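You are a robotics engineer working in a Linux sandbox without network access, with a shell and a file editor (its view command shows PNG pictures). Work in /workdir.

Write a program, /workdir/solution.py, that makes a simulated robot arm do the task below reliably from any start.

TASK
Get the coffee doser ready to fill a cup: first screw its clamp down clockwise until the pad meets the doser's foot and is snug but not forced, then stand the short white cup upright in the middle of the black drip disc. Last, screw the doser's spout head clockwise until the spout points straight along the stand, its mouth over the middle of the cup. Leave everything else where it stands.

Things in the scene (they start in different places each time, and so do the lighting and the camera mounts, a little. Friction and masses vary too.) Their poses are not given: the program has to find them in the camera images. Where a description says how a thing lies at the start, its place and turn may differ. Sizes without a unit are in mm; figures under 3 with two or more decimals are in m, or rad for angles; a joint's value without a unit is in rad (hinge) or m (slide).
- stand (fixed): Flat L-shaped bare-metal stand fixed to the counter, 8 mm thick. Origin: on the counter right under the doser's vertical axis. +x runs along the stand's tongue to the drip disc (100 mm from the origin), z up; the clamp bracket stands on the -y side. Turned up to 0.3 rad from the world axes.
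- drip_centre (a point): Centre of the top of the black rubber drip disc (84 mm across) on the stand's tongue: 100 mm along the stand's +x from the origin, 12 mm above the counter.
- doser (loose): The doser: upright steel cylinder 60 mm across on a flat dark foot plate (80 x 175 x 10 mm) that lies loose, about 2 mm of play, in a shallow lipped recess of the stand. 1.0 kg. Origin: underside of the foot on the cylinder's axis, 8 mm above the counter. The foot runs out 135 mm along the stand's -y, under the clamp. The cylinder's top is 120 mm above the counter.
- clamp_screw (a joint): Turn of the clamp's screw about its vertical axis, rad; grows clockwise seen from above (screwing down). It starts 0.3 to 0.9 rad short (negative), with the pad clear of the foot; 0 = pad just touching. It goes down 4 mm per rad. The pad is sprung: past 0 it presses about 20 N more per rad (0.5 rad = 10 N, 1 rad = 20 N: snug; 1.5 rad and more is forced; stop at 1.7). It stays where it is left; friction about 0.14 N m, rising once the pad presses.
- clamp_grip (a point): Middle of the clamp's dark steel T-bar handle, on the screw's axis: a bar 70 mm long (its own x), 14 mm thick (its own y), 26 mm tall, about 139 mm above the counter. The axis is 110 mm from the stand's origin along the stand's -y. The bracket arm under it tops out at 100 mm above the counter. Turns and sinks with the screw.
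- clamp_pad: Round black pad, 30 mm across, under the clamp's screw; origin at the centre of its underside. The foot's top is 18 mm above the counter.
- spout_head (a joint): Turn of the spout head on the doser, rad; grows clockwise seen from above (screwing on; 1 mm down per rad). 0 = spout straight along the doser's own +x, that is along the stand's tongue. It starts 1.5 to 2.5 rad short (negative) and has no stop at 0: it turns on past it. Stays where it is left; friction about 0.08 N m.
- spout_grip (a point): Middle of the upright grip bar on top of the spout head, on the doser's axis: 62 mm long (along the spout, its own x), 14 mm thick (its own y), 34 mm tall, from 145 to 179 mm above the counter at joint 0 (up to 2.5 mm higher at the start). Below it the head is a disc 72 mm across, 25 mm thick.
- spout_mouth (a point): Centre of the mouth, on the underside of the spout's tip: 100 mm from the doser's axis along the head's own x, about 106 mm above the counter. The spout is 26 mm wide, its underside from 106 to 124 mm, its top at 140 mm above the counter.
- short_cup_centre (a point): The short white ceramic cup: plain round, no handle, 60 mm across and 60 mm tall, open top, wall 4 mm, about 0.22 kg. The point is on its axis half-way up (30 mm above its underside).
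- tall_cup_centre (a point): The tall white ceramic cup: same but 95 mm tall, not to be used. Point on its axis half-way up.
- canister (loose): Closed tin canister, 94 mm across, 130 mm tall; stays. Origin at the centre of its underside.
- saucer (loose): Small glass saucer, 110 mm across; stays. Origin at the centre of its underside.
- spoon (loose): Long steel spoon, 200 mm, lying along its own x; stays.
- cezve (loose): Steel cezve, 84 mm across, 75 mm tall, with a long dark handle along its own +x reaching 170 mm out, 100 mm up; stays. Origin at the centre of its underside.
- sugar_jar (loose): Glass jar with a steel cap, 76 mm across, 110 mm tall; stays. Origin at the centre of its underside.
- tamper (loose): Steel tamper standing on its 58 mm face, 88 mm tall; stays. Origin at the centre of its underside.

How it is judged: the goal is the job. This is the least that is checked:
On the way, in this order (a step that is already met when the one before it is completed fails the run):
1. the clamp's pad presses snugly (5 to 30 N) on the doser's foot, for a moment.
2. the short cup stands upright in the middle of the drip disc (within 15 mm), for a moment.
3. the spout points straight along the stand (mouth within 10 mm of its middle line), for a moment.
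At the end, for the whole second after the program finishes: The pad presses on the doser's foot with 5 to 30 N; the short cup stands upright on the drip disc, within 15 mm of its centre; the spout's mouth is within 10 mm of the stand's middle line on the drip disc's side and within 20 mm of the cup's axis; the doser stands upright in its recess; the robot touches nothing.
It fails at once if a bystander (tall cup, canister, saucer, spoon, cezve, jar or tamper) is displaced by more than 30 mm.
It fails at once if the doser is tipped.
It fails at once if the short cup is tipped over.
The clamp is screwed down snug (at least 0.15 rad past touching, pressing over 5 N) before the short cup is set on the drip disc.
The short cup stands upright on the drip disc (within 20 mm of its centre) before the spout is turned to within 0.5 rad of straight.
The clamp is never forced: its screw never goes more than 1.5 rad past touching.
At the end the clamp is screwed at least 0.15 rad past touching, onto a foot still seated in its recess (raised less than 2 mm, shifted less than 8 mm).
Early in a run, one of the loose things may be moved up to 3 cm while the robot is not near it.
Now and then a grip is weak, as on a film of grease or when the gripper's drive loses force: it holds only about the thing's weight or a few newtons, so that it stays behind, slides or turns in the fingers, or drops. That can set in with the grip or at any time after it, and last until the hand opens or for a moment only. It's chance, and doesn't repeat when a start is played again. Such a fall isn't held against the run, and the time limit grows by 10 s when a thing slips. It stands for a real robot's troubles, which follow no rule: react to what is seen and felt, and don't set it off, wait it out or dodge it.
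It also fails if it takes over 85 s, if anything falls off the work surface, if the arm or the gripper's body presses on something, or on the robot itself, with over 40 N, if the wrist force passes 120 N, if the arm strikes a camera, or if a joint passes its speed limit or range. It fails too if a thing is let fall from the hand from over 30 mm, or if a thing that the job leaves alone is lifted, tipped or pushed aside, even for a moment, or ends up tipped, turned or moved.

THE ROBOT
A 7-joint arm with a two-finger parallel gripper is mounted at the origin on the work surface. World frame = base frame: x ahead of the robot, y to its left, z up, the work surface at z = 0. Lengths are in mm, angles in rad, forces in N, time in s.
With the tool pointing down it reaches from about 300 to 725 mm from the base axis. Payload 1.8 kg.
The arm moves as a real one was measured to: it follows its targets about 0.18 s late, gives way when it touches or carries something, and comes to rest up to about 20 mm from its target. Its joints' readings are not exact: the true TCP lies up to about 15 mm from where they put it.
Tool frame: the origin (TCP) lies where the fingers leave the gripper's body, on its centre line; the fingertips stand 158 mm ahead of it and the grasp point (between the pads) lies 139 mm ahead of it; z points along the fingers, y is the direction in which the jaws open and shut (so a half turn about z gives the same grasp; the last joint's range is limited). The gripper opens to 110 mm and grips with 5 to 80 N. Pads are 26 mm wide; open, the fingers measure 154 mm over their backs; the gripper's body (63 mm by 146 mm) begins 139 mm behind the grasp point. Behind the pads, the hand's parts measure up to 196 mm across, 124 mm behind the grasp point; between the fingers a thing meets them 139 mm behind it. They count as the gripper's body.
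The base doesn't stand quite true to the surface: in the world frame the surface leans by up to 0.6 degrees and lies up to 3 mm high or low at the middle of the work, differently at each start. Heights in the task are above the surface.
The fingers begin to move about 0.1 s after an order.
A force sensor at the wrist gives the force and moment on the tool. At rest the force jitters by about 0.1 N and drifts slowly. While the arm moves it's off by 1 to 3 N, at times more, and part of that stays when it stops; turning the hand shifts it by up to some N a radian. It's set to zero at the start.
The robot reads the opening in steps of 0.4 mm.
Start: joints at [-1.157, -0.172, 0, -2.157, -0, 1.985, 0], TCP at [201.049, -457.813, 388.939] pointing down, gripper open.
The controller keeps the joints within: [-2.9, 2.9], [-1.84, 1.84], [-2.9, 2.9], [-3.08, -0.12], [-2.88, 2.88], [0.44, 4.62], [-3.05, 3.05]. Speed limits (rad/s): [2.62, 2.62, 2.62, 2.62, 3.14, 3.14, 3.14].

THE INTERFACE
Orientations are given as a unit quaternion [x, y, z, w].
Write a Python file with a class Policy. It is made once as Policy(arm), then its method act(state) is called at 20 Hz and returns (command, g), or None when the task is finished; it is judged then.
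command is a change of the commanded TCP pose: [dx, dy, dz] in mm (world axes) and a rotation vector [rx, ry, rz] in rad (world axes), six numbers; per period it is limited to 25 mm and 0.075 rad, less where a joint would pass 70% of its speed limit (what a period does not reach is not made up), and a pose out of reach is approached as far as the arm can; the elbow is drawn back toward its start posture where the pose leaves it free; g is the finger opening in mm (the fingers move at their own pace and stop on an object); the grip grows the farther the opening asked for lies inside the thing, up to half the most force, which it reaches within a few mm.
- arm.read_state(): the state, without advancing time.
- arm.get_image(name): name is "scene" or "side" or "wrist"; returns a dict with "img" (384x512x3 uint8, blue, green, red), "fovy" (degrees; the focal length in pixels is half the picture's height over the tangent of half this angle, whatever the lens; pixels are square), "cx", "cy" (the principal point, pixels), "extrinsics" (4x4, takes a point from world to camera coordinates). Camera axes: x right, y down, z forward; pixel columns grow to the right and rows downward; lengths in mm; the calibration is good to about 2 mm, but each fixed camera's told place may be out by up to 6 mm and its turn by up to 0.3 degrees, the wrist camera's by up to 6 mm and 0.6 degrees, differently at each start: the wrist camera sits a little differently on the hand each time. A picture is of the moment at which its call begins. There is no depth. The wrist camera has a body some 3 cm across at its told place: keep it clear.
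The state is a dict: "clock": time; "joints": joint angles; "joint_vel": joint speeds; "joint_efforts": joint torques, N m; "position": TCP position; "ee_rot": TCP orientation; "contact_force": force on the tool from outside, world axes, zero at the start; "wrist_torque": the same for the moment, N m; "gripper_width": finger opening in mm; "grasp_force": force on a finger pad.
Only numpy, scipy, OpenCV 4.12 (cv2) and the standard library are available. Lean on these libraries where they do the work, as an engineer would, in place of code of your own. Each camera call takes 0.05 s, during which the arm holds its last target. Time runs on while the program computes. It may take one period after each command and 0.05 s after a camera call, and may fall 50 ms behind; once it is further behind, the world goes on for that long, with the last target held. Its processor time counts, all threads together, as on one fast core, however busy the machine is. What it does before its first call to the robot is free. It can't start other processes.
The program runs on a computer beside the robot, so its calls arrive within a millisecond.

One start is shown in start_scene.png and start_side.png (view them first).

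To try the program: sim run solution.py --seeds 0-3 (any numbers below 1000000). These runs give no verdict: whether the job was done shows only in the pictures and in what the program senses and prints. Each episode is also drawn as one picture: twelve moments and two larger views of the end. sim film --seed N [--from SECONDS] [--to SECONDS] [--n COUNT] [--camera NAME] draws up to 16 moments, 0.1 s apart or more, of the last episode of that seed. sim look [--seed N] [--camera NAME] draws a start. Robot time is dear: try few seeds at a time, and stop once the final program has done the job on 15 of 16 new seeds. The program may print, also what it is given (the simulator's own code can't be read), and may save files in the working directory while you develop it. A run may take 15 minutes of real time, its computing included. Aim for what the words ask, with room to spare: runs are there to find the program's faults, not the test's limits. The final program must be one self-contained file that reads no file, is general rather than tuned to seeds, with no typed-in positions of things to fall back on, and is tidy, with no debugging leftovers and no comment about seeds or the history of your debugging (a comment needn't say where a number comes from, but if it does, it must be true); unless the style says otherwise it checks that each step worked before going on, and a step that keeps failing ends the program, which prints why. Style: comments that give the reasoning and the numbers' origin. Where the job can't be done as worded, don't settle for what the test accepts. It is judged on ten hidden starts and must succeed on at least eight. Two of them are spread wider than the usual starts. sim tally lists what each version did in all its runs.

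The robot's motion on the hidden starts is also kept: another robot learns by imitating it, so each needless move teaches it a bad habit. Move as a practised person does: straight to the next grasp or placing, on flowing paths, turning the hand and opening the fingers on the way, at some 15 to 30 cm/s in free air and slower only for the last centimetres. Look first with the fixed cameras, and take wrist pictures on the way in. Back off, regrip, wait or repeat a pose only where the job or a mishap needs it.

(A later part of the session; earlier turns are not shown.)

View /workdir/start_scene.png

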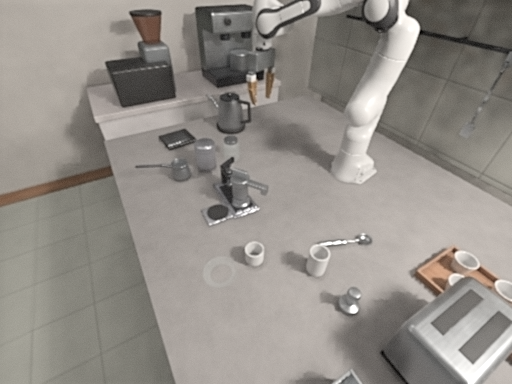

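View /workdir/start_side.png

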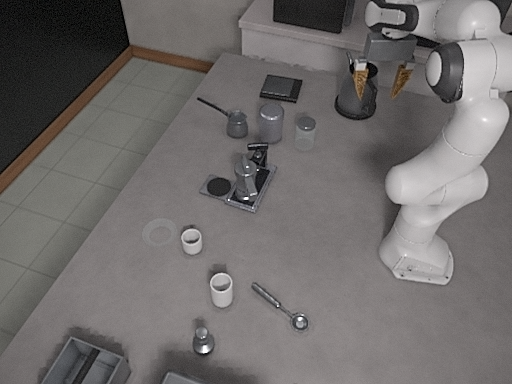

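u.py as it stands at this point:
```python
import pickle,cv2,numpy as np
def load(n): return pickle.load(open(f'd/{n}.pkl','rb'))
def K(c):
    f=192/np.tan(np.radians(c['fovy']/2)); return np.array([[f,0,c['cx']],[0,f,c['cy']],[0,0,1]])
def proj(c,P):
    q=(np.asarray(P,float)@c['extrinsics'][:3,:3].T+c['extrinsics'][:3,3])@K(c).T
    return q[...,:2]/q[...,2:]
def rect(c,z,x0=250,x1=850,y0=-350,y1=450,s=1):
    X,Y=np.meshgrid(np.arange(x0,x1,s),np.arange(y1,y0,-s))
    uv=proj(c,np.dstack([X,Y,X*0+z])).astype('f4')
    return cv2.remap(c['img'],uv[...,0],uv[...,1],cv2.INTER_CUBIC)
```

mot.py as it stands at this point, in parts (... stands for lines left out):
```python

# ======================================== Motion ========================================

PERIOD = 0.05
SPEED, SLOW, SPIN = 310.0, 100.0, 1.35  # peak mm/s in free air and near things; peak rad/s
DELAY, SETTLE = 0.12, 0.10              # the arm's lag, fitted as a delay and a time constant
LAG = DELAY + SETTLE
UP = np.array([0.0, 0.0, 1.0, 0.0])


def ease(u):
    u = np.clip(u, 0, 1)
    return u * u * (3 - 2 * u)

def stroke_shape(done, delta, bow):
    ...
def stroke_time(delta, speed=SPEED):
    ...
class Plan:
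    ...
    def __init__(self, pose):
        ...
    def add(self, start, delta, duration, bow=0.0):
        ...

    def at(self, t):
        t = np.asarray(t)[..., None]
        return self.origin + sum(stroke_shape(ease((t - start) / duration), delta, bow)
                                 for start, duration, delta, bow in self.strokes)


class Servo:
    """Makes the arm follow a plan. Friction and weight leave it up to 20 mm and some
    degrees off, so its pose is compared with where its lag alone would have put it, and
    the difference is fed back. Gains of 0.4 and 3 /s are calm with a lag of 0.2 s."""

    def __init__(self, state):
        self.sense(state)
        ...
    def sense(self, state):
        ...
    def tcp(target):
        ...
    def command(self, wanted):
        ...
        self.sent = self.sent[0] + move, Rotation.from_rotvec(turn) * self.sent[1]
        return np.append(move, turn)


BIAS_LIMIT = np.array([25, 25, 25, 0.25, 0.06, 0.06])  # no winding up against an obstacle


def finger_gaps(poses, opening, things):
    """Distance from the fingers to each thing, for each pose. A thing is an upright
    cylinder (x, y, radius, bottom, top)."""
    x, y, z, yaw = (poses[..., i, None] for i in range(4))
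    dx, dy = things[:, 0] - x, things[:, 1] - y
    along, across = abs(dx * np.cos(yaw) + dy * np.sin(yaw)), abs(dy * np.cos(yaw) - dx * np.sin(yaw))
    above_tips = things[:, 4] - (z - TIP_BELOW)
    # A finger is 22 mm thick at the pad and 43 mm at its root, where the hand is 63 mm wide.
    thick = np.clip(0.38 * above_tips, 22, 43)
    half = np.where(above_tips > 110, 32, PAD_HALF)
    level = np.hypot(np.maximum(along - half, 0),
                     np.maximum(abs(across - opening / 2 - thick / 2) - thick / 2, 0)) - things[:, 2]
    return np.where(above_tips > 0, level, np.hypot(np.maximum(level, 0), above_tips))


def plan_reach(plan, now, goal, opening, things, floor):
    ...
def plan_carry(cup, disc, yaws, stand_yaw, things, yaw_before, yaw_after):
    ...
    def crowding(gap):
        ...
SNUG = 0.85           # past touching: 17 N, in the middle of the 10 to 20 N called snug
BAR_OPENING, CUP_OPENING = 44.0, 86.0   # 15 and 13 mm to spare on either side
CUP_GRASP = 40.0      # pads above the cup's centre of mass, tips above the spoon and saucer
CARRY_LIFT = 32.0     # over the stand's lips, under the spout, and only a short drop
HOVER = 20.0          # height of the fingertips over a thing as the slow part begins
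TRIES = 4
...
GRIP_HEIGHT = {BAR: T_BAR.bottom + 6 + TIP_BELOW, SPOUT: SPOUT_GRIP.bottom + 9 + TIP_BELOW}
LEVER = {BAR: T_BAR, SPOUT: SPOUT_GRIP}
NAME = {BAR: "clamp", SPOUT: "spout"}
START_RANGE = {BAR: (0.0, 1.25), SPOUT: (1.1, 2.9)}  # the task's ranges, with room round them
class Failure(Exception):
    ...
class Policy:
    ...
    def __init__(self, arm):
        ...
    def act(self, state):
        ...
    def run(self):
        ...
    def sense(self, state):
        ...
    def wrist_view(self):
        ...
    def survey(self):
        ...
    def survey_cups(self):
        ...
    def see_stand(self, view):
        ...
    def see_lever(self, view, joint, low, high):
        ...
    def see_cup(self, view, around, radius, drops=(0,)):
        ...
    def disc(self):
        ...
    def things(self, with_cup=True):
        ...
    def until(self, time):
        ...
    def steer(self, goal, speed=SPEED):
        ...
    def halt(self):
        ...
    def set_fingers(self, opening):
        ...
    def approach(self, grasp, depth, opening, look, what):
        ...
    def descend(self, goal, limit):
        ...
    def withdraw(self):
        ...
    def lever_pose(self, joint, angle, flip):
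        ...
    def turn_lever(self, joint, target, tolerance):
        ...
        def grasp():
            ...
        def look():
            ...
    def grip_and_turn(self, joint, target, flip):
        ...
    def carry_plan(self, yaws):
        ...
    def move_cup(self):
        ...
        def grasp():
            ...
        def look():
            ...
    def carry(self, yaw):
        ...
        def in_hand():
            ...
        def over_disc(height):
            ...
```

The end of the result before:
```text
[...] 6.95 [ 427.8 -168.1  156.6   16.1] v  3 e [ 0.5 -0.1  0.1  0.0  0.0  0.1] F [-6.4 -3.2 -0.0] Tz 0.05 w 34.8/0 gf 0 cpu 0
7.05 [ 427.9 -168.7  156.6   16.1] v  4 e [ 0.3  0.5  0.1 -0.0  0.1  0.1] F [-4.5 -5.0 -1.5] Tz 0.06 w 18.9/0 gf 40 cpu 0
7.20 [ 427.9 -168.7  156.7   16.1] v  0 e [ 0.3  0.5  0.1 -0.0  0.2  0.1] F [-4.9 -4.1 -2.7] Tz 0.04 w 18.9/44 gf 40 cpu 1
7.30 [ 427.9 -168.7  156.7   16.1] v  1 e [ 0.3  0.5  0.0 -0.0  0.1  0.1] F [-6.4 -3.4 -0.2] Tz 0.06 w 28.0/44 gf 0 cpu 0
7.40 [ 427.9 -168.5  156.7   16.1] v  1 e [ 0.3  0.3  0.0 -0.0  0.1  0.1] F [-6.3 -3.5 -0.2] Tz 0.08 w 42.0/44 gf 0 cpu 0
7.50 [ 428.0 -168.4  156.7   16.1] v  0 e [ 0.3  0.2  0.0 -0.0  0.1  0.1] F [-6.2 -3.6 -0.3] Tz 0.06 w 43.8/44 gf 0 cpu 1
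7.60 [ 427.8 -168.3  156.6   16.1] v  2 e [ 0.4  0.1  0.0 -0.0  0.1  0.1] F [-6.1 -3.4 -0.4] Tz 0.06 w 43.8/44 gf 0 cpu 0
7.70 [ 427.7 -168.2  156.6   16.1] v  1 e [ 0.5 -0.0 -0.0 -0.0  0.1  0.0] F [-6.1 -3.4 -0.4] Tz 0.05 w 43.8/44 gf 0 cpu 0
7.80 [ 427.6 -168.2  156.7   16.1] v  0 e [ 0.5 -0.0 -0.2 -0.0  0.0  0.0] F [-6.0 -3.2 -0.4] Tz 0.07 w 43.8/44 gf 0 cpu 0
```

```bash
cd /workdir; cat > idn.py <<'E'
from u import *
from scipy.spatial.transform import Rotation as Rot
np.set_printoptions(precision=3,suppress=True,linewidth=220)
A=[0,0,0,82.5,-82.5,0,88];D=[333,0,316,0,384,0,0];AL=np.array([0,-1,1,1,-1,1,1])*np.pi/2
def fk(q):
    T=np.eye(4);o=[];z=[]
    for a,d,al,t in zip(A,D,AL,q):
        ca,sa,c,s=np.cos(al),np.sin(al),np.cos(t),np.sin(t)
        T=T@np.array([[c,-s,0,a],[s*ca,c*ca,-sa,-sa*d],[s*sa,c*sa,ca,ca*d],[0,0,0,1]]);o.append(T[:3,3]);z.append(T[:3,2])
    return T,np.array(o),np.array(z)
def jac(q,L):
    T,o,z=fk(q);p=T[:3,3]+L*T[:3,2]; return np.vstack([np.cross(z,p-o).T,z.T])
if __name__=='__main__':
  d=load('e1')
  for i in (0,60,150):
    st=d['log'][i][0];T,_,_=fk(st['joints']);print(T[:3,:3].T@(st['position']-T[:3,3]),Rot.from_matrix(T[:3,:3].T@Rot.from_quat(st['ee_rot']).as_matrix()).as_rotvec())
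  L=(T[:3,:3].T@(st['position']-T[:3,3]))[2]
  l=d['log']
  for i in range(1,len(l),2):
    st=l[i][0];p,y=l[i-1][1:3]
    e=np.r_[p-st['position'],(Rot.from_euler('ZX',[y,np.pi])*Rot.from_quat(st['ee_rot']).inv()).as_rotvec()]
    dq=np.linalg.pinv(jac(st['joints'],L))@e
    if 2.2<st['clock']<6.8 or st['clock']>9.9:print('%.2f'%st['clock'],(dq*1e3).round(),(st['joint_vel']*1e3).round(),st['joint_efforts'].round(1))
E
python3 idn.py
```

```text
[  0.   -0.  190.5] [ 0.  0. -0.]
[  0.   -0.  190.5] [0. 0. 0.]
[ -0.   -0.  190.5] [ 0. -0. -0.]
2.25 [ 25. 101.  32. 132. -42. -59. -28.] [ 339.  491.   41.  514. -175.  -85. -138.] [ -0.5 -28.6  -1.9  27.2   0.    1.9  -0.4]
2.40 [ 12.  55.  14.  88. -31. -54. -18.] [169. 300.  -1. 303. -91. -64. -70.] [ -1.  -31.5  -1.7  27.3  -0.    1.9  -0.5]
2.50 [  9.  36.   9.  70. -25. -50. -11.] [ 88. 184. -10. 191. -57. -51. -80.] [  0.1 -32.2  -1.3  27.7   0.1   2.   -0.4]
2.60 [  7.  23.   6.  55. -21. -46.  -5.] [120.  92. -92. 105. -22. -35. -51.] [  0.4 -32.5  -0.9  27.6   0.1   2.   -0.4]
2.70 [  6.  17.   6.  48. -20. -43.  -1.] [ 134.   28. -137.   43.   -5.  -23.  -31.] [  0.7 -32.5  -0.5  27.6   0.1   2.   -0.4]
2.80 [  7.  16.   6.  46. -19. -42.   1.] [ 130.    0. -141.   15.    0.  -17.  -18.] [  0.8 -32.5  -0.3  27.6   0.1   2.   -0.4]
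2.90 [  7.  16.   6.  45. -19. -40.   2.] [ 131.    1. -133.    8.   -2.   -7.   -7.] [  0.8 -32.6  -0.3  27.6   0.2   2.   -0.4]
3.00 [  7.  16.   6.  44. -18. -40.   2.] [ 128.    1. -129.    2.   -1.   -2.   -4.] [  0.8 -32.8  -0.3  27.6   0.2   2.   -0.4]
3.10 [  7.  15.   6.  44. -18. -40.   2.] [ 124.   -2. -124.   -1.    1.    1.    0.] [  0.7 -33.   -0.4  27.6   0.2   2.   -0.4]
3.20 [  6.  15.   6.  44. -17. -40.   1.] [ 121.    1. -118.    0.   -0.    1.   -1.] [  0.7 -33.2  -0.4  27.6   0.2   2.   -0.4]
3.30 [  6.  15.   6.  44. -17. -40.   1.] [ 116.    1. -113.    1.   -1.    0.    1.] [  0.7 -33.3  -0.4  27.6   0.2   2.   -0.5]
3.45 [  6.  15.   6.  44. -16. -40.   1.] [ 95.   0. -97.   1.   1.  -0.  -1.] [  0.6 -33.5  -0.3  27.7   0.2   2.   -0.4]
3.55 [  6.  17.   6.  35. -17. -30.   1.] [ 77.   0. -78.  -2.  -1.  -1.  -1.] [  0.8 -33.4  -0.4  27.4   0.2   2.   -0.4]
3.65 [  7.  20.   6.  13. -17.  -3.   1.] [ 95.  13. -95.   0.   1.   1.  -1.] [  0.7 -32.4  -0.5  26.1   0.2   2.2  -0.4]
3.75 [  7.  23.   6. -18. -19.  34.   2.] [100.  60. -98. -20.  -2.   1.  -2.] [  0.7 -31.5  -0.5  24.2   0.1   2.9  -0.4]
3.85 [  7.  23.   6. -41. -20.  67.   3.] [  97.   91.  -96. -146.  -15.  153.   -2.] [  0.7 -31.5  -0.4  23.8   0.1   3.5  -0.4]
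3.95 [  7.  20.   6. -39. -20.  67.   4.] [  95.  122.  -90. -244.  -24.  325.   -1.] [  0.7 -33.   -0.2  24.7   0.1   3.4  -0.3]
4.05 [  7.  11.   5. -20. -18.  44.   5.] [  93.  137.  -88. -219.  -25.  299.   -1.] [  0.8 -35.6  -0.1  26.2   0.1   3.5  -0.3]
4.15 [  7.  -1.   5.  -2. -16.  21.   5.] [  86.  107.  -86. -119.  -11.  160.   -0.] [  0.8 -37.6   0.1  27.1   0.2   3.6  -0.3]
4.25 [  6.  -9.   5.   4. -15.  12.   5.] [ 81.  39. -81. -23.   1.  36.   1.] [  0.8 -37.7   0.2  26.7   0.1   3.5  -0.3]
4.35 [  6. -10.   5.   5. -15.  10.   5.] [ 77.  -3. -77.  -4.   0.  17.  -0.] [  0.8 -37.    0.1  26.    0.2   3.4  -0.3]
4.45 [  6. -10.   5.   5. -14.   9.   4.] [ 78.   2. -74.  -2.  -2.   8.  -2.] [  0.7 -37.1   0.   26.1   0.2   3.4  -0.3]
4.55 [  6. -10.   5.   5. -14.   9.   4.] [ 74.  -1. -75.  -1.   2.   2.   0.] [  0.7 -37.2  -0.   26.2   0.2   3.4  -0.3]
4.65 [  6. -10.   5.   5. -13.   9.   4.] [ 71.  -1. -71.   2.  -1.   2.  -0.] [  0.7 -37.3  -0.   26.1   0.2   3.4  -0.3]
4.80 [  6. -10.   5.   5. -12.   9.   4.] [ 59.   1. -61.  -0.   0.   1.   2.] [  0.7 -37.4   0.   26.2   0.2   3.4  -0.3]
4.90 [  8.  -6.   6.  12. -13.   7.  16.] [ 48.   0. -49.   0.  -1.   5.  -2.] [  0.8 -37.4  -0.   26.2   0.2   3.4  -0.3]
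5.00 [ 14.   9.   9.  33. -15.   0.  56.] [ 64.   1. -55.  -1.   1.   8.  -1.] [  1.1 -37.2   0.3  26.8   0.4   3.4   0.2]
5.10 [ 24.  36.  14.  70. -20. -12. 121.] [ 90.   2. -48.  22.  -0.   3. 208.] [  1.8 -36.5   0.9  27.9   0.5   3.5   0.6]
5.20 [ 35.  72.  20. 118. -27. -28. 183.] [143.  67. -19. 152.  -3.   1. 571.] [  2.4 -35.3   1.4  28.2   0.2   3.1   0.6]
5.30 [ 44. 108.  21. 163. -36. -50. 229.] [221. 205.  -2. 341. -50.   2. 898.] [  2.2 -34.9   1.3  27.9   0.2   2.4   0.6]
5.40 [ 51. 134.  18. 199. -41. -75. 253.] [ 286.  358.   -2.  539.  -81.  -75. 1116.] [  1.7 -35.9   1.   27.7   0.2   1.9   0.5]
5.50 [ 54. 147.  10. 220. -43. -90. 250.] [ 328.  476.  -25.  710.  -88. -212. 1195.] [  0.9 -37.9   0.6  27.7   0.2   2.    0.5]
5.60 [ 54. 145.   1. 222. -39. -95. 224.] [ 337.  538.  -59.  800.  -75. -268. 1134.] [  0.3 -40.2   0.4  27.4   0.1   1.9   0.4]
5.70 [ 48. 129.  -5. 205. -34. -92. 180.] [ 307.  536.  -85.  793.  -51. -272.  956.] [ -0.2 -42.8   0.3  27.2   0.1   1.9   0.4]
5.80 [ 38. 103.  -8. 172. -27. -84. 129.] [ 247.  469.  -93.  688.  -27. -235.  698.] [ -0.5 -45.1   0.5  27.1   0.1   1.8   0.3]
5.90 [ 26.  71.  -8. 130. -22. -72.  81.] [ 168.  352.  -86.  506.   -3. -167.  416.] [ -0.6 -47.1   0.6  27.1   0.2   1.8   0.3]
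6.00 [ 19.  45.  -7.  94. -19. -61.  50.] [ 93. 213. -71. 297.  -0. -94. 177.] [ -0.3 -48.2   0.8  27.3   0.3   1.8   0.4]
6.10 [ 16.  31.  -5.  75. -17. -55.  38.] [ 43.  93. -59. 135.  -1. -48.  44.] [  0.3 -48.6   1.3  27.6   0.4   1.9   0.4]
6.20 [ 16.  25.  -4.  67. -15. -52.  35.] [ 26.  22. -52.  49.  -1. -27.   2.] [  0.8 -48.2   1.6  27.7   0.6   1.9   0.4]
6.30 [ 16.  25.  -2.  64. -13. -50.  34.] [ 28.   0. -44.  25.   0. -19.   0.] [  1.1 -47.8   1.7  27.5   0.7   1.9   0.4]
6.40 [ 16.  25.  -2.  62. -12. -48.  33.] [ 37.   1. -44.  14.  -2.  -9.   1.] [  1.  -47.8   1.6  27.5   0.8   1.9   0.4]
6.50 [ 15.  25.  -1.  61. -10. -48.  32.] [ 40.   0. -43.   3.  -0.  -0.  -0.] [  0.8 -47.8   1.4  27.5   0.9   1.9   0.4]
6.65 [ 14.  24.  -1.  61.  -7. -48.  31.] [ 35.  -0. -35.  -0.   1.  -1.   1.] [  0.7 -47.9   1.2  27.6   0.9   1.9   0.4]
6.75 [ 15.  18.  -3.  53.  -5. -45.  47.] [ 25.   1. -32.  -1.  -1.  -1.   8.] [  0.7 -48.    1.1  27.5   1.1   1.9   0.5]
10.00 [ 6. 26.  3. 49. -1. -8. 20.] [  17.   28.   -2.   28.   -0.   -0. -160.] [  0.2 -38.9   0.5  27.3   0.8   3.2  -0.4]
10.15 [ 6. 24.  2. 46. -1. -8. 33.] [  0.   7.   0.   8.   1.   1. -39.] [  0.6 -38.9   0.5  27.4   0.8   3.2  -0.4]
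10.25 [ 6. 26.  2. 38. -1.  2. 36.] [  1.   0.   0.  -1.   0.  -0. -15.] [  0.7 -38.7   0.4  27.1   0.8   3.2  -0.4]
10.35 [ 6. 32.  2. 16. -2. 30. 37.] [ 2. 22. -0. -1. -1. 16. -2.] [  0.8 -37.6   0.2  25.9   0.8   3.4  -0.4]
10.45 [  6.  37.   1. -16.  -3.  67.  38.] [ 11.  84.  -6. -31.   0. 153.  -1.] [  0.7 -36.1  -0.   23.5   0.8   3.3  -0.4]
10.55 [  6.  41.   1. -41.  -5.  91.  39.] [  28.  137.  -23. -179.    1.  359.    1.] [  0.7 -35.8  -0.   22.9   0.7   3.2  -0.4]
10.65 [  7.  42.  -0. -42.  -6.  90.  40.] [  31.  195.  -33. -281.    0.  470.   -1.] [  0.7 -37.4   0.   23.7   0.6   3.2  -0.4]
10.75 [  8.  34.  -1. -25.  -7.  69.  40.] [  30.  233.  -35. -274.   -1.  462.   -0.] [  0.7 -40.3   0.2  25.1   0.5   3.4  -0.4]
10.85 [ 8. 18. -1. -4. -7. 37. 40.] [  27.  213.  -33. -186.    0.  336.   -2.] [  0.8 -43.2   0.3  26.3   0.5   3.5  -0.4]
10.95 [ 8.  1. -1.  9. -6. 12. 40.] [ 26. 133. -29. -71.  -0. 156.  -1.] [  0.8 -44.7   0.4  26.6   0.5   3.5  -0.4]
11.05 [ 8. -8. -1. 11. -5.  4. 39.] [ 21.  34. -24.   1.   1.  19.  -0.] [  0.8 -44.2   0.4  25.9   0.5   3.5  -0.4]
11.15 [ 8. -8. -1. 11. -4.  3. 39.] [ 21.  -3. -20.  -0.  -0.  16.  -0.] [  0.8 -43.3   0.4  25.4   0.5   3.3  -0.4]
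11.25 [ 8. -8. -1. 11. -4.  2. 38.] [ 23.  -2. -20.  -0.  -2.   4.  -1.] [  0.7 -43.4   0.3  25.4   0.6   3.3  -0.4]
11.35 [ 8. -8. -1. 11. -3.  2. 38.] [ 23.  -1. -22.   0.   0.   1.  -1.] [  0.7 -43.4   0.3  25.5   0.6   3.4  -0.4]
11.45 [ 7. -8. -1. 11. -3.  2. 38.] [ 21.   0. -20.   1.  -1.   3.   1.] [  0.7 -43.4   0.2  25.5   0.6   3.4  -0.4]
11.55 [ 7. -8. -1. 11. -2.  2. 37.] [ 19.  -2. -22.   1.   1.   2.  -1.] [  0.7 -43.4   0.3  25.5   0.6   3.4  -0.4]
11.65 [ 7. -8. -1. 11. -2.  2. 37.] [ 18.   1. -20.   0.   2.   0.  -2.] [  0.7 -43.4   0.2  25.5   0.6   3.3  -0.4]
```

```bash
cd /workdir; cat > fitm.py <<'E'
from idn import *
from scipy import optimize
from scipy.interpolate import interp1d
L=190.5;DT=.005
MASS=[4.97,.65,3.23,3.59,1.23,1.67,1.9]
def mass(q):
    T,o,z=fk(q); M=np.zeros((7,7))
    cs=[o[0],o[1],o[2]-60*z[2],o[3]+.15*(o[4]-o[3]),o[4]-110*z[4],(o[5]+o[6])/2,o[6]+130*z[6]]
    for i,(m,c) in enumerate(zip(MASS,cs)):
        J=np.cross(z,c-o).T/1e3; J[:,i+1:]=0; W=z.T.copy();W[:,i+1:]=0
        M+=m*J.T@J+.004*m*W.T@W
    return M
def jm(q,l=L): J=jac(q,l); J[:3]/=1e3; return J
def prep(n):
    l=load(n)['log']; t=np.array([a[0]['clock'] for a in l]); Q=np.array([a[0]['joints'] for a in l]); QD=[]
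    for i,(st,p,y,_) in enumerate(l):
        q=st['joints'].copy()
        for _ in range(3):
            T,_,_=fk(q); e=np.r_[(p-T[:3,3]-L*T[:3,2])/1e3,(Rot.from_euler('ZX',[y,np.pi])*Rot.from_matrix(T[:3,:3]).inv()).as_rotvec()]
            q+=np.linalg.pinv(jm(q))@e
        QD.append(q)
    ts=np.r_[t[1:]-.05,t[-1]]; tt=np.arange(0,11.6,DT)
    q=interp1d(t,Q,axis=0,fill_value='extrapolate')(tt)
    return dict(tt=tt,ts=ts,QD=np.array(QD),q=q,J=np.array([jm(a,107) for a in q]),G=np.array([jm(a,L+139) for a in q]),M=np.array([mass(a) for a in q]))
KQ=np.array([40,30,50,25,35,25,10.]);KD=np.array([4,6,5,5,3,2,1.]);KX=np.array([750]*3+[15]*3,float);XD=np.array([37]*3+[2]*3,float)
X0=np.r_[np.log([1,1,1,1,1,1]),np.log(np.ones(7)),np.log([1,1.2,1,1.2,.8,.5,.5]),np.log([.3,.3,.3,.3,.15,.15,.1]),.04,.2,0,0,0]
def unpack(X):
    s=np.exp(X[:,:6]); return dict(kq=KQ*s[:,:1],kd=KD*s[:,1:2]*np.exp(X[:,6:13]),kx=KX*np.repeat(s[:,2:4],3,1),xd=XD*np.repeat(s[:,4:6],3,1),f=np.exp(X[:,13:20]),arm=np.exp(X[:,20:27]),dl=X[:,27],m=X[:,28],g=X[:,29:32])
def step(P,q,v,qd,J,M,ext=0):
    K=np.einsum('ki,bk,kj->bij',J,P['kx'],J)+P['kq'][:,:,None]*np.eye(7); Dm=np.einsum('ki,bk,kj->bij',J,P['xd'],J)+P['kd'][:,:,None]*np.eye(7)
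    tau=np.einsum('bij,bj->bi',K,qd-q)-9.81*P['m'][:,None]*J[2]+ext; tau[:,[1,3,5]]+=P['g']
    Mm=M+P['arm'][:,:,None]*np.eye(7); w=v
    for _ in range(2):
        Fr=P['f']/np.sqrt(w*w+.002**2)
        w=np.linalg.solve(Mm+DT*(Dm+Fr[:,:,None]*np.eye(7)),(np.einsum('bij,bj->bi',Mm,v)+DT*tau)[...,None])[...,0]
    return q+DT*w,w
def sim(X,R):
    P=unpack(X);B=len(X); q=np.tile(R['q'][0],(B,1)); v=q*0; out=[]
    QD=interp1d(R['ts']+.025,R['QD'],axis=0,bounds_error=False,fill_value=(R['QD'][0],R['QD'][-1]))(R['tt'][:,None]-P['dl'])
    for k in range(len(R['tt'])):
        q,v=step(P,q,v,QD[k],R['J'][k],R['M'][k])
        if k%10==9: out.append((q-R['q'][k])@R['G'][k].T*[1e3,1e3,1e3,200,200,200])
    return np.stack(out,1)
if __name__=='__main__':
    Rs=[prep(n) for n in ('e0','e1','e12')]; X=X0.copy(); lam=np.r_[np.ones(27)*3,30,10,3,3,3]
    for it in range(9):
        Xs=np.vstack([X,X+np.diag(.02/ (lam/3))]); r=np.concatenate([sim(Xs,R) for R in Rs],1); print(it,np.sqrt((r[0]**2).mean(0)))
        r=r.reshape(len(Xs),-1); Jm=((r[1:]-r[0])/(.02/(lam/3))[:,None]).T
        X=X+np.linalg.solve(Jm.T@Jm+np.diag((lam*2)**2)+np.diag((lam*3)**2),-Jm.T@r[0]-(lam*2)**2*(X-X0))
    print(unpack(X[None])); np.save('X.npy',X)
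E
OMP_NUM_THREADS=1 python3 fitm.py
```

```text
0 [10.094 15.682  7.068  1.009  1.814  8.189]
1 [5.818 8.255 3.852 1.373 1.773 6.462]
2 [2.628 4.059 1.968 1.116 0.557 5.537]
3 [2.814 4.042 1.389 0.774 0.502 5.588]
4 [2.472 3.682 1.015 1.132 0.553 5.387]
5 [2.399 3.642 0.95  0.869 0.517 5.395]
6 [2.389 3.603 0.928 1.    0.54  5.306]
7 [2.358 3.59  0.968 1.068 0.554 5.265]
8 [2.357 3.56  0.979 1.133 0.569 5.229]
{'kq': array([[49.788, 37.341, 62.236, 31.118, 43.565, 31.118, 12.447]]), 'kd': array([[7.334, 8.04 , 9.599, 6.754, 0.303, 3.696, 1.781]]), 'kx': array([[321.859, 321.859, 321.859,   1.138,   1.138,   1.138]]), 'xd': array([[36.946, 36.946, 36.946,  0.33 ,  0.33 ,  0.33 ]]), 'f': array([[0.668, 1.179, 0.162, 1.229, 1.036, 0.826, 0.086]]), 'arm': array([[0.256, 0.467, 0.212, 0.312, 0.318, 0.192, 0.021]]), 'dl': array([0.071]), 'm': array([0.119]), 'g': array([[ 1.351, -0.8  ,  0.196]])}
```

```bash
cd /workdir; sed -i "s/q=st\['joints'\].copy()/q=l[min(i+4,len(l)-1)][0]['joints'].copy()/" fitm.py; OMP_NUM_THREADS=1 python3 fitm.py; python3 - <<'E'
from fitm import *
X=np.load('X.npy');R=prep('e1');r=sim(X[None],R)[0]
for i in range(0,len(r),8): print(i*.05,r[i].round(1), ((R['QD'][min(np.searchsorted(R['ts'],i*.05),len(R['QD'])-1)]-R['q'][i*10])*1e3).round())
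E
```

```text
0 [10.104 15.68   7.087  1.029  1.824  8.211]
1 [5.592 7.901 3.757 1.319 1.726 6.489]
2 [2.663 4.165 1.897 0.965 0.479 5.525]
3 [2.66  3.841 1.453 0.698 0.452 5.55 ]
4 [2.443 3.75  1.069 0.994 0.485 5.44 ]
5 [2.422 3.7   0.966 0.778 0.484 5.45 ]
6 [2.433 3.685 0.927 0.888 0.497 5.354]
7 [2.393 3.672 0.978 0.938 0.495 5.312]
8 [2.393 3.645 1.003 1.002 0.506 5.26 ]
{'kq': array([[43.749, 32.812, 54.686, 27.343, 38.28 , 27.343, 10.937]]), 'kd': array([[6.671, 7.192, 8.827, 6.168, 0.368, 3.358, 1.647]]), 'kx': array([[308.82 , 308.82 , 308.82 ,   1.253,   1.253,   1.253]]), 'xd': array([[37.614, 37.614, 37.614,  0.324,  0.324,  0.324]]), 'f': array([[0.606, 1.099, 0.15 , 1.121, 0.924, 0.729, 0.078]]), 'arm': array([[0.3  , 0.422, 0.195, 0.298, 0.322, 0.174, 0.022]]), 'dl': array([0.065]), 'm': array([0.109]), 'g': array([[ 1.293, -0.782,  0.162]])}
0.0 [-0.   0.  -0.1  0.   0.   0. ] [  0. -10.   0.  -1.   0.  -0.  -0.]
0.4 [ 0.3  0.4 -0.5  0.2  0.1  0.3] [ 12. -30.  10. -19.   2.  -1. -15.]
0.8 [-0.8  1.7 -0.7  0.3  0.2  1.9] [  94. -142.   57. -112.   29.  -15. -102.]
1.2000000000000002 [-1.   1.8 -0.6  2.3 -2.5 -1.5] [ 162.  -95.   80.  -49.   47.  -34. -122.]
1.6 [ 0.5  3.3  0.  -0.9 -0.2  0.6] [ 174.  129.  102.  168.   -3.  -41. -116.]
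2.0 [ 2.9  5.7  1.5 -0.5 -1.1  0.7] [101. 195.  41. 230. -73. -71. -70.]
2.4000000000000004 [ 2.7 -0.1 -0.3 -3.9 -0.2  2.6] [ 28.  60.   1.  94. -32. -56. -19.]
2.8000000000000003 [ 3.4  2.1 -0.1 -2.1 -0.3  1.5] [ 33.  16. -20.  47. -18. -42.   0.]
3.2 [ 3.4  1.8 -0.  -2.2 -0.2  1.7] [ 35.  16. -22.  45. -16. -40.   0.]
3.6 [ 3.4  1.8 -0.  -2.3  0.   2. ] [ 26.  21. -13.  13. -17.  -4.   1.]
4.0 [ 2.3  3.   1.1 -1.4  0.5  1.8] [ 25.  18. -12. -31. -19.  60.   5.]
4.4 [ 2.1  3.2  2.  -1.1  0.2  1.6] [ 21. -10. -10.   5. -14.  10.   4.]
4.800000000000001 [ 2.3  3.   1.8 -1.2  0.   1.6] [ 21.  -5.  -8.  12. -13.   7.  16.]
5.2 [ 1.7  6.1  0.3 -1.1  0.6 -3. ] [ 61. 101.   6. 161. -34. -45. 238.]
5.6000000000000005 [ 3.4  3.6  0.1 -1.3 -0.5  0.9] [  81.  176.  -22.  279.  -31. -121.  248.]
6.0 [ 2.4  5.2 -0.5 -1.   0.5  0.2] [ 25.  47. -15.  99. -15. -64.  46.]
6.4 [ 3.5  6.  -0.3 -0.7  0.1 -2.3] [ 23.  26. -11.  65.  -7. -49.  30.]
6.800000000000001 [ 3.4  5.5 -0.1 -0.7  0.2 -3. ] [ 27. -13. -17.   6.   5. -29. 140.]
7.2 [ 1.1  4.6  1.  -0.8  0.3 -1.4] [  44. -148.  -32. -185.   24.   42.  393.]
7.6000000000000005 [ 1.8  4.5 -0.9  0.4  0.3 -5. ] [  17. -100.   -8. -122.   19.   46.  271.]
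8.0 [ 2.1  5.5 -0.4 -0.3  0.1 -8.9] [  7. -16.   0. -12.  16.  20.  75.]
8.4 [  1.9   5.7  -0.3  -0.4   0.  -10.7] [  7. -15.   2.  -7.  15.  16.  70.]
8.8 [ 2.   5.7 -0.5 -0.2 -0.  -7.9] [ 24.  -9.  11.   1.  13.  14. -80.]
9.200000000000001 [ 1.3  5.6 -0.7 -0.1  0.3 -8.8] [  28.   15.   40.   33.    6.    4. -271.]
9.600000000000001 [  1.1   4.7  -1.2  -0.1   0.7 -10.8] [  23.   40.   19.   64.   -1.   -7. -164.]
10.0 [ 1.2  5.2 -1.   0.1  0.6 -9.1] [ 7. 27.  2. 50. -1. -8. 20.]
10.4 [ 1.4  4.9 -1.9 -0.   0.8 -7.6] [ 12.  51.  -4. -30.  -4.  96.  38.]
10.8 [ 2.8  4.6  2.6  0.1  0.6 -7.7] [ 15.  30.  -9. -14.  -6.  56.  40.]
11.200000000000001 [ 2.1  4.4  2.  -0.1  0.7 -7.6] [13. -8. -6. 12. -3.  3. 38.]
```

```bash
cd /workdir; python3 - <<'E'
s=open('mot.py').read()
a=s.index('class Servo'); b=s.index('def finger_gaps')
s=s[:a]+'''def jacobian(joints):
    """Motion of the grasp point (m) and of the hand (rad) per joint, in world axes."""
    frame, origins, axes = np.eye(4), [], []
    for (a, d, twist), q in zip(LINKS, joints):
        link, c, s = np.eye(4), np.cos(twist * np.pi / 2), np.sin(twist * np.pi / 2)
        link[:3, :3] = [[1, 0, 0], [0, c, -s], [0, s, c]] @ turn_z(q)
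        link[:3, 3] = a, -s * d, c * d
        frame = frame @ link
        origins.append(frame[:3, 3])
        axes.append(frame[:3, 2])
    point = origins[-1] + (WRIST_TO_TCP + GRASP_AHEAD) * axes[-1]
    return np.vstack([np.cross(axes, point - origins).T / 1000, np.transpose(axes)])


class Servo:
    """Makes the arm follow a plan. It is soft, and each joint sticks until its target is
    some way ahead. That slack is taken up in advance, in the direction in which the plan
    moves the joint. What error remains, against where the plan was one lag ago, is fed
    back. Six-vectors here are a position and a rotation vector."""

    def __init__(self, state):
        self.sense(state)
        self.aim = self.pose.copy()
        self.history = [(self.now, self.aim)]
        self.error, self.bias, self.extra = np.zeros(6), np.zeros(6), np.zeros(6)
        self.pull = np.zeros(7)   # per joint, -1..1: which side of its slack is taken up
        self.free = np.ones(6)    # 0 where a contact holds the hand
        self.sent = self.tcp()

    def sense(self, state):
        self.now, self.joints = state["clock"], state["joints"]
        self.hand = Rotation.from_quat(state["ee_rot"]).as_matrix()
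        point = state["position"] + GRASP_AHEAD * self.hand[:, 2]
        yaw = np.arctan2(self.hand[1, 0], self.hand[0, 0])
        # With the hand down, yaw is the arm's bearing less the last joint: that unwraps it.
        about = np.arctan2(point[1], point[0]) - self.joints[6]
        self.pose = np.append(point, about + (yaw - about + np.pi) % (2 * np.pi) - np.pi)

    def tcp(self):
        """The TCP pose to command for the present aim."""
        rotation = Rotation.from_rotvec(self.extra[3:]) * Rotation.from_euler("ZX", [self.aim[3], np.pi])
        return self.aim[:3] + self.extra[:3] - rotation.apply([0, 0, GRASP_AHEAD]), rotation

    def command(self, wanted):
        times, aims = zip(*self.history)
        dt = min(self.now - times[-1], 3 * PERIOD)
        miss = [np.interp(self.now - PAR['lag'], times, column) for column in np.transpose(aims)] - self.pose
        self.error = np.r_[miss[:3], -self.hand[1, 2], self.hand[0, 2], miss[3]]
        mend = PAR['ki'] * dt * self.error * self.free
        self.bias = np.clip(self.bias + mend, -BIAS_LIMIT, BIAS_LIMIT)

        # After a picture the plan is two periods ahead: catch up within the step limits.
        step = wanted - self.aim
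        step /= max(1, np.linalg.norm(step[:3]) / 22, abs(step[3]) / 0.072)
        self.aim = self.aim + step
        self.history = self.history[-8:] + [(self.now, self.aim)]

        j, mm = jacobian(self.joints), np.repeat([1000, 1], 3)
        joint_step = np.linalg.pinv(j) @ ((np.r_[step[:3], 0, 0, step[3]] + PAR['fb']*mend) / mm)
        self.pull = np.clip(self.pull + joint_step / (PAR['eps'] * SLACK), -1, 1)
        self.extra = self.bias + PAR['kp'] * self.error * self.free + mm * (j @ (PAR['ff']*SLACK * self.pull))

        position, rotation = self.tcp()
        move, turn = position - self.sent[0], (rotation * self.sent[1].inv()).as_rotvec()
        move /= max(1, np.linalg.norm(move) / 24.9)
        turn /= max(1, np.linalg.norm(turn) / 0.0749)
        self.sent = self.sent[0] + move, Rotation.from_rotvec(turn) * self.sent[1]
        return np.append(move, turn)


'''+s[b:]
s=s.replace('''DELAY, SETTLE = 0.12, 0.10              # the arm's lag, fitted as a delay and a time constant
LAG = DELAY + SETTLE
''','''LAG = 0.22                              # from an order to the arm being there, as logged
# The arm has a Franka Panda's links (modified Denavit-Hartenberg a, d, and twist in quarter
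# turns); with them its joint readings reproduce its TCP readings.
LINKS = [(0, 333, 0), (0, 0, -1), (0, 316, 1), (82.5, 0, 1), (-82.5, 384, -1), (0, 0, 1), (88, 0, 1)]
WRIST_TO_TCP = 190.5
SLACK = np.array([7, 15, 4, 27, 15, 27, 8]) / 1000  # rad by which a joint trails its target, as logged
BIAS_LIMIT = np.array([30, 30, 30, 0.06, 0.06, 0.25])  # no winding up against an obstacle
PAR=dict(lag=.22,ki=2.,kp=0.,fb=0.,eps=.2,ff=1.)
''')
open('mot.py','w').write(s)
E
cat > off.py <<'E'
from fitm import *
import sys
from multiprocessing import Pool
exec(open('vis.py').read()+open('mot.py').read())
X=np.load('X.npy')
def run(par,fs=1,pr=False):
    PAR.update(par); P=unpack(X[None]); P['f']=P['f']*fs
    q0=np.array([-1.157,-.172,0,-2.157,0,1.985,0]); qd=q0.copy(); q=np.array([[-1.157,-.1613,0,-2.156,0,1.985,0]]); v=q*0
    def state(t):
        T,_,_=fk(q[0]); return dict(clock=t,joints=q[0],position=T[:3,3]+L*T[:3,2],ee_rot=Rot.from_matrix(T[:3,:3]).as_quat())
    s=Servo(state(0)); p=Plan(s.pose); marks=[]
    def go(t,goal,mask=1,sp=SPEED):
        d=(np.array(goal,float)-p.goal)*mask; T=stroke_time(d,sp); p.add(t,d,T); return t+T
    H=1-UP
    t=go(0,[480,-150,0,.4],H); t=go(t-.45,[0,0,195,0],UP); t=go(t-.3,[0,0,152,0],UP,SLOW); marks.append(t+.25)
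    t=go(t+.5,[0,0,0,-1],np.array([0,0,0,1]))
    t=go(t+.5,[0,0,225,0],UP); t=go(t-.3,[550,300,0,0],H); t=go(t-.4,[0,0,100,0],UP); t=go(t-.3,[0,0,40,0],UP,SLOW); marks.append(t+.25)
    t=go(t+.5,[0,0,72,0],UP); t=go(t-.1,[600,-30,0,0],H); marks.append(t+.15); t=go(t-.1,[0,0,50,0],UP,SLOW); marks.append(t+.25)
    t=go(t+.5,[0,0,225,0],UP); t=go(t-.45,[500,-30,0,2],H); t=go(t-.3,[0,0,173,0],UP,SLOW); marks.append(t+.25)
    buf=[qd.copy()]*14; E=[];Tm=[];ps=[]
    for k in range(int((t+1)*20)):
        s.sense(state(k*.05)); c=s.command(p.at(k*.05)); E.append(s.error*[1,1,1,57.3,57.3,57.3]);Tm.append(k*.05); ps.append(s.pose)
        T,_,_=fk(qd); tp=T[:3,3]+L*T[:3,2]+c[:3]; tR=Rot.from_rotvec(c[3:])*Rot.from_matrix(T[:3,:3]); old=qd.copy()
        J=jm(qd); qd=qd+(np.eye(7)-np.linalg.pinv(J)@J)@(q0-qd)*.02
        for _ in range(2):
            T,_,_=fk(qd); qd=qd+np.linalg.pinv(jm(qd))@np.r_[(tp-T[:3,3]-L*T[:3,2])/1e3,(tR*Rot.from_matrix(T[:3,:3]).inv()).as_rotvec()]
        J,M=jm(q[0],107),mass(q[0])
        for i in range(10):
            buf.append(old+(qd-old)*(i+1)/10); q,v=step(P,q,v,buf[-14],J,M)
    E=np.array(E); m=np.array([E[int(x*20)] for x in marks])
    if pr:
        for t,e,a in list(zip(Tm,E,ps))[::2]: print('%.2f'%t,a.round(1),e.round(1))
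    return np.r_[np.sqrt((E**2).mean(0)),abs(E[:,:3]).max(0),np.sqrt((m[:,:3]**2).mean(0))]
def f(par): return par,np.mean([run(par,s) for s in (.8,1.25)],0)
if __name__=='__main__':
    base=dict(lag=.22,ki=2.,kp=0.,fb=0.,eps=.2,ff=1.)
    vs=eval(sys.argv[1])
    with Pool(4) as pl:
        for (p,r),v in zip(pl.map(f,[{**base,**v} for v in vs]),vs): print(r.round(1),v)
E
OMP_NUM_THREADS=1 python3 off.py "[dict(ff=0,ki=3,kp=.4),dict(ff=0,ki=1),{},dict(ki=1),dict(ki=3),dict(kp=.4),dict(kp=.4,ki=3),dict(fb=.3),dict(fb=1),dict(eps=.05),dict(eps=.5),dict(ff=.7),dict(ff=1.2),dict(lag=.19),dict(lag=.205),dict(lag=.24)]"
```

```text
[ 4.7  4.6  5.8  0.9  0.7  1.  15.2 16.7 16.3  4.5  3.8  4.9] {'ff': 0, 'ki': 3, 'kp': 0.4}
[ 6.4  7.1  6.4  1.   1.   1.5 15.6 18.2 22.1  7.8  7.6  5. ] {'ff': 0, 'ki': 1}
[ 7.2  5.9  8.1  1.1  1.2  1.2 25.1 23.6 18.7  6.7  6.5  9. ] {}
[ 7.   5.6  8.1  1.   1.2  1.3 20.3 20.8 17.2  7.8  6.6  9.2] {'ki': 1}
[ 8.1  6.3  8.5  1.1  1.4  1.2 29.4 22.5 24.   6.7  4.5 10.1] {'ki': 3}
[ 5.8  4.5  6.5  0.9  1.   1.1 18.9 19.8 17.7  6.9  5.6  8.1] {'kp': 0.4}
[ 6.1  4.5  6.7  0.9  1.1  1.  20.  19.3 20.5  6.8  4.1  8.7] {'kp': 0.4, 'ki': 3}
[ 6.2  5.2  6.9  1.   1.2  1.2 19.3 20.5 17.   5.3  6.2  8.3] {'fb': 0.3}
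[ 6.   4.6  6.6  0.9  1.1  1.1 20.4 15.8 17.9  3.   6.   7. ] {'fb': 1}
[ 7.7  5.7  8.2  1.   1.2  1.2 29.1 19.8 18.1  7.4  7.   9. ] {'eps': 0.05}
[ 7.   5.5  7.8  1.   1.1  1.2 23.2 23.7 18.5  5.4  5.4  8.8] {'eps': 0.5}
[ 6.2  5.6  6.   1.1  1.   1.2 22.7 21.2 14.2  5.6  6.2  6.8] {'ff': 0.7}
[ 8.4  6.2 10.   1.1  1.4  1.3 28.5 25.2 24.2  8.3  6.8 10.9] {'ff': 1.2}
[ 7.3  7.4  8.9  1.1  1.2  1.8 24.7 25.5 21.1  6.7  9.1 11.5] {'lag': 0.19}
[ 7.3  6.6  8.4  1.1  1.2  1.5 24.9 24.7 19.5  6.7  7.7 10.2] {'lag': 0.205}
[ 7.2  5.2  8.1  1.   1.2  0.9 25.7 22.  20.6  6.7  5.5  7.7] {'lag': 0.24}
```

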